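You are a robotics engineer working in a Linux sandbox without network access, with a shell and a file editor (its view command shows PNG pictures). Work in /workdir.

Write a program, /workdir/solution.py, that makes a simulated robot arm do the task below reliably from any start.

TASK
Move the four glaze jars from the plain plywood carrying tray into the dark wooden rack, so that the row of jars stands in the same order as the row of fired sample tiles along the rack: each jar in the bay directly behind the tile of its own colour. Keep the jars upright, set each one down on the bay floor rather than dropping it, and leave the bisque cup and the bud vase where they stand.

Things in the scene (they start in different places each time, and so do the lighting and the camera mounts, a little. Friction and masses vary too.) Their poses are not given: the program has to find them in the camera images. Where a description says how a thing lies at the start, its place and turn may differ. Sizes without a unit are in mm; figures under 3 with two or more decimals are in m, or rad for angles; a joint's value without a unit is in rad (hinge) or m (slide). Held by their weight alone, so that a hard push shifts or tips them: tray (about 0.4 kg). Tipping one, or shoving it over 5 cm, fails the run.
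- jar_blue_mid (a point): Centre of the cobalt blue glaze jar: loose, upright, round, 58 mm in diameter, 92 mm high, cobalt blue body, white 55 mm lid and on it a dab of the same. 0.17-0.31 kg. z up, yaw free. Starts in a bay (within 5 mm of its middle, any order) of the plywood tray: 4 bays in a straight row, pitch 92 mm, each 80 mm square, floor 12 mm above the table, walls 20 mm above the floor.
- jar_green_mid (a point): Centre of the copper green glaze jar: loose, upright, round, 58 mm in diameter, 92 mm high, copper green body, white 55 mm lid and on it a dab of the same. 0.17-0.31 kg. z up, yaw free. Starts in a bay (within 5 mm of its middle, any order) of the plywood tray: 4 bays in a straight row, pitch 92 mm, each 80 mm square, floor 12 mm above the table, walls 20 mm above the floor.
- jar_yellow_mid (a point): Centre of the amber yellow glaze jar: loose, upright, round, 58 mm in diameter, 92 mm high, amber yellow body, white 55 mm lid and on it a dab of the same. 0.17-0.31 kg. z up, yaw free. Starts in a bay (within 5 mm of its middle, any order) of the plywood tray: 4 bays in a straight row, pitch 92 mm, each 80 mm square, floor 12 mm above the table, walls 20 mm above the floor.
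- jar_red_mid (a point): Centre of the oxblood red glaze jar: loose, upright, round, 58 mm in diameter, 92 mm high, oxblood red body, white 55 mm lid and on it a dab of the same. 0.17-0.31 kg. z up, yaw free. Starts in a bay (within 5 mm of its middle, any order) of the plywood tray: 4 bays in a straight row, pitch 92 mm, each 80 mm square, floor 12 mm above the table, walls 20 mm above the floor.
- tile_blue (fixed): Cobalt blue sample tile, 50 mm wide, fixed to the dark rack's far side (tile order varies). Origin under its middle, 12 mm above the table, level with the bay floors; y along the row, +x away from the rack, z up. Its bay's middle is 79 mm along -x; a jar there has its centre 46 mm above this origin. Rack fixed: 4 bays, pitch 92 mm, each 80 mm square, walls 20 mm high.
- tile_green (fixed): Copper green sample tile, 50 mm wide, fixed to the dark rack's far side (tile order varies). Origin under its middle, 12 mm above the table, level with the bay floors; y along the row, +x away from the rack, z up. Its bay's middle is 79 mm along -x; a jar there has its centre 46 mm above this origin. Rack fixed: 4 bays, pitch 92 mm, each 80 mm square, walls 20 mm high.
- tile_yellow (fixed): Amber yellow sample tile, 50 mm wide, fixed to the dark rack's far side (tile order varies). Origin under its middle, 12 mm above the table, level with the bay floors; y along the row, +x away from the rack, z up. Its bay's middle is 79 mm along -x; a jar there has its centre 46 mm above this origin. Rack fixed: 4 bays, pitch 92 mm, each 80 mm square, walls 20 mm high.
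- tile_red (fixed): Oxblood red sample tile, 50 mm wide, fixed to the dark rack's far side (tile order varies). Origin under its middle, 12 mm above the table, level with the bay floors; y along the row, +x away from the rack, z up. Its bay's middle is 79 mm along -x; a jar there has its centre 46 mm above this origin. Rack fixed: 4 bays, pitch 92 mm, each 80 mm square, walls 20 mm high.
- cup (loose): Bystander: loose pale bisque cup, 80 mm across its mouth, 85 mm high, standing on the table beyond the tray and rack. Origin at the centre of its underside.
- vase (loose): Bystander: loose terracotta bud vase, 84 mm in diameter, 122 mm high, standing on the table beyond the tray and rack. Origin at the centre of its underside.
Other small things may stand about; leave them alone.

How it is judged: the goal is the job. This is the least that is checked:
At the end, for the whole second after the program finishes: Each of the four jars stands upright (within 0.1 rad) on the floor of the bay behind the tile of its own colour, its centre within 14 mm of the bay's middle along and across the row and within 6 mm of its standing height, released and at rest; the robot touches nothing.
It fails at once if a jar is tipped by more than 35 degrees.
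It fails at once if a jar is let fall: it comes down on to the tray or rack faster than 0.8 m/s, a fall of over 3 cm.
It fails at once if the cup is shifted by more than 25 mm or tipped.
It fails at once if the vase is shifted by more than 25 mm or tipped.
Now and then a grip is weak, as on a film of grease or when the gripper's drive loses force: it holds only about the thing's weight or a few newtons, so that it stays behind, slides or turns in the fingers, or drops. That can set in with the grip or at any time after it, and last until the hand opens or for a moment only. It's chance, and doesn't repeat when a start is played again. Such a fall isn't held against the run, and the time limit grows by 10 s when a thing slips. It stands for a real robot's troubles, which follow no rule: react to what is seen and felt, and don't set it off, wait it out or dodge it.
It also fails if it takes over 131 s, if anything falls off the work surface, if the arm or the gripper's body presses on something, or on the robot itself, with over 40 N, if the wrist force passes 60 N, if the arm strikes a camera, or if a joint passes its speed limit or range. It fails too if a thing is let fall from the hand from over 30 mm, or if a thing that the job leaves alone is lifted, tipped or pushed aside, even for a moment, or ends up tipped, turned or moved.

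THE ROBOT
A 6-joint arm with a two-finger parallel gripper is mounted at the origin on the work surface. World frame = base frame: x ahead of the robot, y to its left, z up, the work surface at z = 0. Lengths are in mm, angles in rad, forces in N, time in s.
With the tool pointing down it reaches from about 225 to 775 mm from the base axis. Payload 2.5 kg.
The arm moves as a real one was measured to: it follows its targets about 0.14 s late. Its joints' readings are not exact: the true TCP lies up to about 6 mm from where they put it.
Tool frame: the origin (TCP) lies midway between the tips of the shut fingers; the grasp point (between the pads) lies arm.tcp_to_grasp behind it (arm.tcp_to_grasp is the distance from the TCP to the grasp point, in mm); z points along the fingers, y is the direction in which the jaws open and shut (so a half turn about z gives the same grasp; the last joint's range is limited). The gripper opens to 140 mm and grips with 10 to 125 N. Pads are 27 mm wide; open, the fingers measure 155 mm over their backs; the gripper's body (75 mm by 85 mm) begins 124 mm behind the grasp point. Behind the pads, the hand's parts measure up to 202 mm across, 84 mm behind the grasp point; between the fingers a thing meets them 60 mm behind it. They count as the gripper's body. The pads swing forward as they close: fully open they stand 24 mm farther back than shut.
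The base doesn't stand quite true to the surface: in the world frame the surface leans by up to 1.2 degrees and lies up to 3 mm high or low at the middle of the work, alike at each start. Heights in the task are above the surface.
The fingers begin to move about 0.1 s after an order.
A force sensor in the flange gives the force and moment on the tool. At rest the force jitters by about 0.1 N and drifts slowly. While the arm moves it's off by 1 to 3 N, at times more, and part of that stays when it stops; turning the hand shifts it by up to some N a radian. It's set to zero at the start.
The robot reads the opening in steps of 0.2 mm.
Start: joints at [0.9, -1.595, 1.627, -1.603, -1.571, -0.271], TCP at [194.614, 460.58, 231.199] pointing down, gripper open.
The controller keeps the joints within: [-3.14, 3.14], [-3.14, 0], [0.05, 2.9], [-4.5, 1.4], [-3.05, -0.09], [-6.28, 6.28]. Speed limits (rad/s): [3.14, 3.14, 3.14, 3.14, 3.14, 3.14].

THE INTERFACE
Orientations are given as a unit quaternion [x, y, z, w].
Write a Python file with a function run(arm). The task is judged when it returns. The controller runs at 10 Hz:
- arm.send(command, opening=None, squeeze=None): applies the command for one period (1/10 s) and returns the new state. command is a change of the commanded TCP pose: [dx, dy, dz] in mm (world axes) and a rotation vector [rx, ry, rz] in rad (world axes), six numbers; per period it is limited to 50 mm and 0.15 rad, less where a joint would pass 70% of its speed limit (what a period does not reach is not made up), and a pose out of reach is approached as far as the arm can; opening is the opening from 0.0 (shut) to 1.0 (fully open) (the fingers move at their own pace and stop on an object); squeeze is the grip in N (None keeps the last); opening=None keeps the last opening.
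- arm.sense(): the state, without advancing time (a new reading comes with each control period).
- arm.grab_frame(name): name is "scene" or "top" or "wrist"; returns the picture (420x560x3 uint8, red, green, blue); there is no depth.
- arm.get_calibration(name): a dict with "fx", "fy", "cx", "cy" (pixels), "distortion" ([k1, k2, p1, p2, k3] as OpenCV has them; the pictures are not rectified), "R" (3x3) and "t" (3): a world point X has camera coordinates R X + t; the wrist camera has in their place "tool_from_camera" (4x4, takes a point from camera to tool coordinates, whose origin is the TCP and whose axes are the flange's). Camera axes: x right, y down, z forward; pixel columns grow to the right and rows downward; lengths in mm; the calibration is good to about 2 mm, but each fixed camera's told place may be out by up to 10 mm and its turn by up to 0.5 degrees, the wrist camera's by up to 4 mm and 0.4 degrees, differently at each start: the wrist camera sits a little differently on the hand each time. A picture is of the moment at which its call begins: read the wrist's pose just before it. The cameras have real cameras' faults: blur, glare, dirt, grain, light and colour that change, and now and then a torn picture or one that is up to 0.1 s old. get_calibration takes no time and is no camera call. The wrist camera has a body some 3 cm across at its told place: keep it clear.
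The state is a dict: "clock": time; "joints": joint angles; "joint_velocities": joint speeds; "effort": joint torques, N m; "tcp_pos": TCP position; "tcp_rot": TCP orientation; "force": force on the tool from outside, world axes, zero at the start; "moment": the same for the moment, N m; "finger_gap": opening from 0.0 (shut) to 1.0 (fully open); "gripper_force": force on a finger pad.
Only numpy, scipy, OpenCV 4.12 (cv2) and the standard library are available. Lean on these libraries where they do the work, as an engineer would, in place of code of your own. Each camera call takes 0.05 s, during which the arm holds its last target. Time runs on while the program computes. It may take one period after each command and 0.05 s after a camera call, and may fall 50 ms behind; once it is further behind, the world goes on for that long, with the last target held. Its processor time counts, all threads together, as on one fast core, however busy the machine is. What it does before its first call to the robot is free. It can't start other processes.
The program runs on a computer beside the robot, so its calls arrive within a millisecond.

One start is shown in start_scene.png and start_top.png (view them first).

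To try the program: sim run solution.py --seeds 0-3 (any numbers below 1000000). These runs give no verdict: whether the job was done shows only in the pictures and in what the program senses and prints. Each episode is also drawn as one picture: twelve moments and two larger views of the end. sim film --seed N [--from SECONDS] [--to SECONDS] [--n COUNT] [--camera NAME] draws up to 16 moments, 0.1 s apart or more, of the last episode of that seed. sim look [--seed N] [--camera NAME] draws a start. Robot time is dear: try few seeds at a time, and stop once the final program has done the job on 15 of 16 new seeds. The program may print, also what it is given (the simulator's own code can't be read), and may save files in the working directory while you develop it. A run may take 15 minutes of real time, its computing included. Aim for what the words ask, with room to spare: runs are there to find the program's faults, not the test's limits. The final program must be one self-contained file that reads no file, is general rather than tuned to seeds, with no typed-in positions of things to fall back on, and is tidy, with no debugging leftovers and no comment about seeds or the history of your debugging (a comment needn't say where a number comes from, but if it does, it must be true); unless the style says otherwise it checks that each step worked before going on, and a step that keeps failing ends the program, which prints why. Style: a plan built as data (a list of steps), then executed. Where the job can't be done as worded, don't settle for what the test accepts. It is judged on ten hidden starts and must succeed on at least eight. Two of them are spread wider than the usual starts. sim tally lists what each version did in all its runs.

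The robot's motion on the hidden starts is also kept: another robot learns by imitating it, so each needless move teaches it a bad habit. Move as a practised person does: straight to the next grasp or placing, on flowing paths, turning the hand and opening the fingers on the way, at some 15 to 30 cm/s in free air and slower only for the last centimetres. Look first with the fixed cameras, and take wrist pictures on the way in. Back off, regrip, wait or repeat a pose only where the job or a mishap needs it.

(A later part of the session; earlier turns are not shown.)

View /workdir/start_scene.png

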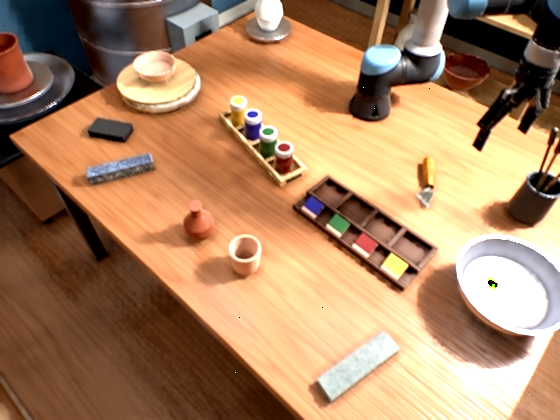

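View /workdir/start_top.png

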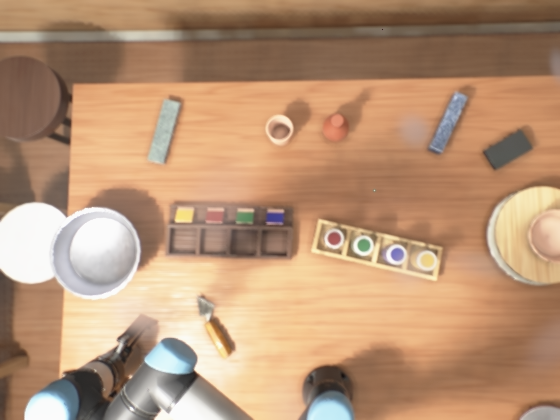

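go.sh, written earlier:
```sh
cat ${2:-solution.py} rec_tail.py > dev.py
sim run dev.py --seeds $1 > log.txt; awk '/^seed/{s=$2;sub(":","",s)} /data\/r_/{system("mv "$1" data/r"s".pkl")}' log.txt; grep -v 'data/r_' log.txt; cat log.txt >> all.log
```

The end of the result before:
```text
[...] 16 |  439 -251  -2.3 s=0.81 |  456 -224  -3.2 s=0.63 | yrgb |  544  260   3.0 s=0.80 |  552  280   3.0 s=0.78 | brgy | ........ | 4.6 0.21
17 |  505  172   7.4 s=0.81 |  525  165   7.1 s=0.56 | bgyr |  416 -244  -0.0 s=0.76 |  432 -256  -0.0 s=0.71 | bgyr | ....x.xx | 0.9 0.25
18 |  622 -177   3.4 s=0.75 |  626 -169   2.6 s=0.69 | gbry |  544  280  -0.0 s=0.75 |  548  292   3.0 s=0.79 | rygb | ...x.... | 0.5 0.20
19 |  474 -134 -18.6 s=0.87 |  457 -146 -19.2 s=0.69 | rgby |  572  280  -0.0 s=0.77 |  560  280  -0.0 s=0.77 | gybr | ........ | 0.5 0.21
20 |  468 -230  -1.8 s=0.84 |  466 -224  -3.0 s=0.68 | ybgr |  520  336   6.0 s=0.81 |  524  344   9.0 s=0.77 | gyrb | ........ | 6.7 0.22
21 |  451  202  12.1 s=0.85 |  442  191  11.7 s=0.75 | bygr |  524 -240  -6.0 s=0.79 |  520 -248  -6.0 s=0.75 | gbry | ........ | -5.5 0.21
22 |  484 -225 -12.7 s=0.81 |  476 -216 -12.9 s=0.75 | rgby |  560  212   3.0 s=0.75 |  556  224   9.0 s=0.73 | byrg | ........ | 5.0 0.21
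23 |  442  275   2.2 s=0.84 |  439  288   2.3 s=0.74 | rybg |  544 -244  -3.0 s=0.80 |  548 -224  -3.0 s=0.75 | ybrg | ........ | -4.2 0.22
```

```bash
cd /workdir; time sh go.sh 0-2; sh go.sh 8-12
```

```text
seed 0: ran (32.01 s, 1.31 s of it while the program computed)
  peaks (forces smoothed over 0.04 s; joint_speed as a share of its limit): {'wrist_N': 35.08, 'joint_speed': 0.31}
  printed:
    3.0 blue held [ 2.5 -0.5 56.5] r 20.53 lid [465.6 397.1  99. ] n 6
       7.9 down tcp [ 447.  -216.5   49.4] err [ 0.7 -0.6  2.8] slid [-0.1 -0.  -0.4] Fz 26 tiles [4, 5, 4, 1]
       off [ 1.  -0.5  0. ]
    11.4 red held [ 2.4 -0.9 56.6] r 20.58 lid [422.  123.5 102.5] n 8
       15.7 down tcp [ 450.9 -308.1   51. ] err [ 0.4 -0.5  0.4] slid [-0.1 -0.2 -0.9] Fz 18 tiles [9, 12, 10, 5]
       off [ 0.5 -0.5  0. ]
    19.7 green held [ 2.5 -0.8 56.6] r 20.6 lid [437.9 210.6 101.7] n 17
       22.3 down tcp [438.3 -32.2  47.2] err [ 1.  -0.4 -0.3] slid [-0.1 -0.3 -0.8] Fz 33 tiles [10, 19, 11, 5]
       off [ 0.8 -0.6  0. ]
    25.7 yellow held [ 2.5 -1.  56.7] r 20.69 lid [445.5 306.8 100.6] n 22
       29.5 down tcp [ 442.  -123.7   48.8] err [ 0.5 -0.3  0.1] slid [-0.1 -0.3 -1.1] Fz 22 tiles [11, 26, 14, 7]
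       off [ 0.4 -0.3  0. ]
    Done: all four jars stand behind their tiles.
seed 1: ran (35.08 s, 0.23 s of it while the program computed)
  peaks (forces smoothed over 0.04 s; joint_speed as a share of its limit): {'wrist_N': 40.76, 'joint_speed': 0.26}
  printed:
    4.3 blue held [-1.6 -0.4 56.5] r 20.65 lid [ 521.6 -170.4  103.7] n 3
       8.9 down tcp [522.5 368.8  40.8] err [ 0.4  0.2 -2.6] slid [ 0.  -0.2 -0.5] Fz 16 tiles [6, 8, 5, 7]
       off [ 0.  -0.7  0. ]
    12.7 green held [-1.4 -0.5 56.6] r 20.31 lid [525.1 -72.4 105.1] n 11
       14.9 down tcp [515.2  92.7  46.4] err [ 0.2 -0.1  0.7] slid [-0.  -0.1 -0.5] Fz 17 tiles [8, 17, 9, 14]
       off [ 0.2 -0.5  0. ]
    18.3 red held [-1.1 -0.5 56.6] r 20.11 lid [ 509.7 -257.1  109.8] n 4
       18.9 slipped tcp [ 511.8 -257.8   92.4] err [  -5.5 -442.4   23. ] slid [ -0.3   0.1 -25.3] Fz 4 tiles [8, 20, 10, 16]
       19.2 down tcp [ 511.6 -258.    79.4] err [ 0.6 -0.8  1. ] slid [ -0.3   0.1 -25.3] Fz 21 tiles [8, 20, 10, 16]
    place red: the jar slid in the fingers and was set back
       19.4 recovered [ 510.5 -257.2  109.9] 4
    20.5 red held [-1.2  0.2 56.6] r 20.05 lid [ 510.5 -257.2  109.9] n 1
       24.2 down tcp [518.3 184.2  47.2] err [1.1 0.1 2.7] slid [ 0.  -0.2 -0.5] Fz 35 tiles [11, 23, 14, 21]
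       off [ 0.8 -1.6  0. ]
    28.3 yellow held [-1.2  1.  56.5] r 19.96 lid [ 496.5 -349.8  112.4] n 3
       32.6 down tcp [520.8 275.8  46.5] err [1.  0.3 4.3] slid [0.  0.1 0. ] Fz 38 tiles [15, 30, 20, 26]
       off [ 0.7 -1.9  0. ]
    Done: all four jars stand behind their tiles.
seed 2: ran (35.14 s, 1.04 s of it while the program computed)
  peaks (forces smoothed over 0.04 s; joint_speed as a share of its limit): {'wrist_N': 29.83, 'joint_speed': 0.34}
  printed:
    2.9 yellow held [ 2.1  0.8 56.6] r 20.28 lid [470.4 352.3  99.9] n 4
       3.4 slipped tcp [470.9 352.5  63.4] err [-91.9 515.7   5.1] slid [ -0.2  -0.5 -10.9] Fz 4 tiles [0, 0, 0, 0]
       5.0 down tcp [470.4 352.3  38.4] err [  0.    0.  -15.7] slid [ -0.2  -0.5 -10.9] Fz 2 tiles [0, 0, 0, 0]
    place yellow: the jar slid in the fingers and was set back
       5.2 recovered [472.7 354.7 103. ] 4
    6.2 yellow held [ 2.3  0.1 56.7] r 19.92 lid [472.7 354.7 103. ] n 1
       10.4 down tcp [ 565.8 -167.7   51.4] err [ 1.5 -0.4  7.5] slid [0.2 0.5 1.2] Fz 26 tiles [0, 5, 5, 1]
       off [ 2.8 -0.5  0. ]
    13.4 green held [ 2.2  1.1 56.6] r 20.21 lid [531.6  86.5 102.5] n 7
       16.2 down tcp [574.  -75.9  47.4] err [ 0.5 -0.1 -4. ] slid [0.  0.  0.1] Fz 18 tiles [1, 7, 6, 1]
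       off [-0.6  0.3  0. ]
    19.1 red held [ 2.1 -0.3 56.6] r 20.43 lid [513.8 172.3  99.7] n 15
       24.0 down tcp [ 542.7 -349.2   49.4] err [ 0.3 -0.2 -5.2] slid [0.  0.  0.1] Fz 13 tiles [5, 11, 11, 4]
       off [-0.8  1.   0. ]
    28.3 blue held [ 2.2 -0.1 56.6] r 20.13 lid [493.5 262.7 100.1] n 20
       32.6 down tcp [ 554.3 -258.7   51.4] err [ 0.6 -0.4 -0.4] slid [-0.3 -0.  -2.9] Fz 23 tiles [9, 16, 15, 6]
       off [0.4 0.1 0. ]
    Done: all four jars stand behind their tiles.
seed 0 drawn, picture: /workdir/pics/film_30_0.png
seed 1 drawn, picture: /workdir/pics/film_30_1.png
seed 2 drawn, picture: /workdir/pics/film_30_2.png
3 run
seed 8: ran (30.94 s, 0.24 s of it while the program computed)
  peaks (forces smoothed over 0.04 s; joint_speed as a share of its limit): {'wrist_N': 24.08, 'joint_speed': 0.3}
  printed:
    2.8 blue held [ 0.3  0.7 56.6] r 20.22 lid [442.1 345.4 101.4] n 4
       6.7 down tcp [477.9 -99.7  49.6] err [ 0.5 -0.2  3. ] slid [-0.  -0.2 -0.6] Fz 17 tiles [3, 0, 0, 3]
       off [ 0.6 -1.3  0. ]
    9.4 red held [ 0.1 -0.4 56.7] r 20.4 lid [451.   71.4 103.4] n 10
       13.0 down tcp [ 471.4 -282.8   50.9] err [ 0.7 -0.7  0.8] slid [-0.1 -0.2 -0.6] Fz 22 tiles [10, 1, 5, 7]
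       off [ 0.6 -0.8  0. ]
    16.7 yellow held [ 0.2 -0.4 56.7] r 20.38 lid [448.7 164.1 103.2] n 15
       20.2 down tcp [ 474.8 -190.3   50.5] err [ 0.7 -0.5  0.6] slid [-0.  -0.1 -0.3] Fz 22 tiles [17, 5, 10, 9]
       off [ 0.5 -0.5  0. ]
    24.0 green held [ 0.3  0.  56.6] r 20.29 lid [444.3 259.8 102.2] n 21
       28.5 down tcp [ 467.3 -374.8   53.2] err [ 0.5 -0.6  1.7] slid [-0.  -0.1 -0.4] Fz 18 tiles [23, 9, 16, 13]
       off [ 0.4 -0.5  0. ]
    Done: all four jars stand behind their tiles.
seed 9: ran (33.56 s, 0.21 s of it while the program computed)
  peaks (forces smoothed over 0.04 s; joint_speed as a share of its limit): {'wrist_N': 22.8, 'joint_speed': 0.22}
  printed:
    4.4 blue held [ 2.8 -0.7 56.6] r 20.68 lid [ 580.5 -131.   103.3] n 3
       7.8 down tcp [542.8 233.2  44.8] err [ 0.3  0.  -2.8] slid [-0.  -0.7 -3.3] Fz 14 tiles [6, 11, 5, 8]
       off [ 0.1 -1.6  0. ]
    11.9 red held [ 2.7  0.7 56.7] r 20.63 lid [ 528.5 -306.8  106. ] n 2
       15.8 down tcp [552.8 140.9  48.7] err [ 0.7 -0.  -0. ] slid [-0.  -0.7 -6.1] Fz 21 tiles [11, 18, 9, 16]
       off [ 0.9 -1.6  0. ]
    19.9 green held [ 2.7 -0.9 56.6] r 20.76 lid [ 504.1 -391.4  106.7] n 4
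       23.8 down tcp [561.1  50.9  43.5] err [ 0.6 -0.1 -1.1] slid [-0.1 -0.3 -0.8] Fz 18 tiles [15, 25, 9, 21]
       off [ 0.5 -0.8  0. ]
    26.9 yellow held [ 2.9 -1.2 56.7] r 20.56 lid [ 559.6 -214.7  106.2] n 18
       31.0 down tcp [535.1 326.3  42.7] err [0.8 0.3 0.8] slid [-0.2 -0.3 -1. ] Fz 19 tiles [20, 32, 14, 26]
       off [ 0.9 -0.6  0. ]
    Done: all four jars stand behind their tiles.
seed 10: ran (32.4 s, 0.2 s of it while the program computed)
  peaks (forces smoothed over 0.04 s; joint_speed as a share of its limit): {'wrist_N': 29.43, 'joint_speed': 0.29}
  printed:
    3.1 red held [-1.2 -1.  56.4] r 20.43 lid [540.2 300.4  96.9] n 4
       7.8 down tcp [ 407.3 -343.6   49. ] err [ 0.6 -0.8  3.9] slid [-0.  -0.  -0.3] Fz 26 tiles [4, 3, 4, 3]
       off [ 1.1 -0.6  0. ]
    11.4 yellow held [-1.3 -1.1 56.6] r 20.67 lid [574.   21.   99.1] n 10
       13.8 down tcp [387.2 -66.4  44.2] err [ 0.7 -0.4  0.2] slid [-0.1 -0.2 -0.4] Fz 29 tiles [10, 6, 8, 5]
       off [ 0.6 -0.5  0. ]
    16.8 blue held [-1.2 -0.6 56.6] r 20.47 lid [562.1 110.5  98.5] n 18
       20.1 down tcp [ 393.5 -158.5   46. ] err [ 0.4 -0.4  0.3] slid [-0.1 -0.1 -0.3] Fz 21 tiles [12, 6, 14, 7]
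       off [ 0.3 -0.2  0. ]
    23.7 green held [-1.2 -1.  56.7] r 20.5 lid [546.8 203.9  97.6] n 23
       24.3 slipped tcp [548.8 204.3  75.7] err [149.1 453.7   6.7] slid [ -0.2  -0.4 -22. ] Fz 7 tiles [14, 6, 17, 7]
       24.5 down tcp [548.6 204.2  64.6] err [0.5 0.1 1.8] slid [ -0.2  -0.4 -22. ] Fz 7 tiles [14, 6, 17, 7]
    place green: the jar slid in the fingers and was set back
       24.7 recovered [546.7 202.8  97. ] 4
    25.8 green held [-1.3 -0.3 56.6] r 20.53 lid [546.7 202.8  97. ] n 1
       29.9 down tcp [ 400.5 -250.8   46.7] err [ 0.5 -0.6 -0.6] slid [-0.  -0.1 -0.3] Fz 23 tiles [18, 9, 21, 7]
       off [ 0.4 -0.   0. ]
    Done: all four jars stand behind their tiles.
seed 11: ran (31.77 s, 0.47 s of it while the program computed)
  peaks (forces smoothed over 0.04 s; joint_speed as a share of its limit): {'wrist_N': 28.04, 'joint_speed': 0.36}
  printed:
    2.7 red held [ 2.9  0.8 56.5] r 20.3 lid [393.8 406.   99.6] n 5
       6.9 down tcp [ 518.7 -127.6   48.2] err [ 0.7 -0.3  3.7] slid [-0.  -0.1 -0.3] Fz 20 tiles [4, 2, 1, 3]
       off [ 0.9 -0.6  0. ]
    10.0 green held [ 2.7  0.5 56.6] r 20.47 lid [452.6 135.9 101. ] n 7
       14.0 down tcp [ 501.  -310.4   49.4] err [ 0.7 -0.6  0.5] slid [ 0.  -0.2 -0.5] Fz 23 tiles [9, 5, 5, 8]
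       off [ 0.6 -0.4  0. ]
    18.4 blue held [ 2.8  0.1 56.6] r 20.39 lid [413.8 314.2  99.6] n 12
       22.1 down tcp [527.3 -34.7  46. ] err [ 1.  -0.2 -1.4] slid [ 0.  -0.1 -0.3] Fz 25 tiles [13, 5, 6, 8]
       off [0.4 0.1 0. ]
    25.2 yellow held [ 2.7  0.  56.7] r 20.63 lid [435.3 231.5  99.8] n 21
       29.2 down tcp [ 510.  -218.2   47.9] err [ 0.8 -0.5 -0.6] slid [ 0.  -0.2 -0.6] Fz 25 tiles [18, 5, 9, 11]
       off [ 0.6 -0.1  0. ]
    Done: all four jars stand behind their tiles.
seed 12: ran (36.83 s, 0.93 s of it while the program computed)
  peaks (forces smoothed over 0.04 s; joint_speed as a share of its limit): {'wrist_N': 37.89, 'joint_speed': 0.32}
  printed:
    4.3 green held [ 0.5 -0.2 56.7] r 20.92 lid [ 384.6 -226.6  105.4] n 3
       9.6 down tcp [424.5 355.4  41.1] err [ 0.8  0.4 -7.2] slid [-0.1 -0.1 -0.5] Fz 23 tiles [5, 5, 4, 4]
       off [-0.3 -1.6  0. ]
    13.5 blue held [ 0.8 -0.5 56.6] r 20.43 lid [ 426.1 -134.8  107.5] n 11
       16.3 down tcp [407.2 172.2  46.8] err [0.6 0.  1.6] slid [ 0.  -0.2 -0.5] Fz 28 tiles [12, 9, 9, 5]
       off [ 0.6 -0.7  0. ]
    20.2 yellow held [ 1.1 -0.1 56.5] r 19.86 lid [ 352.3 -311.4  115.5] n 3
       24.4 down tcp [416.5 263.9  48.5] err [0.9 0.6 4.7] slid [-0.   0.  -0.1] Fz 37 tiles [16, 13, 15, 8]
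       off [-0.3 -3.6  0. ]
    29.0 red held [ 1.1  1.3 56.6] r 19.84 lid [ 316.1 -390.3  116.4] n 3
       34.2 down tcp [434.9 445.5  47.2] err [1.5 1.1 8.1] slid [ 0.3 -0.5  1.6] Fz 36 tiles [20, 16, 18, 13]
       off [ 2.5 -0.3  0. ]
    Done: all four jars stand behind their tiles.
seed 8 drawn, picture: /workdir/pics/film_35_8.png
seed 9 drawn, picture: /workdir/pics/film_35_9.png
seed 10 drawn, picture: /workdir/pics/film_35_10.png
seed 11 drawn, picture: /workdir/pics/film_35_11.png
seed 12 drawn, picture: /workdir/pics/film_35_12.png
5 run

real	1m42.466s
user	0m0.065s
sys	0m0.033s
```

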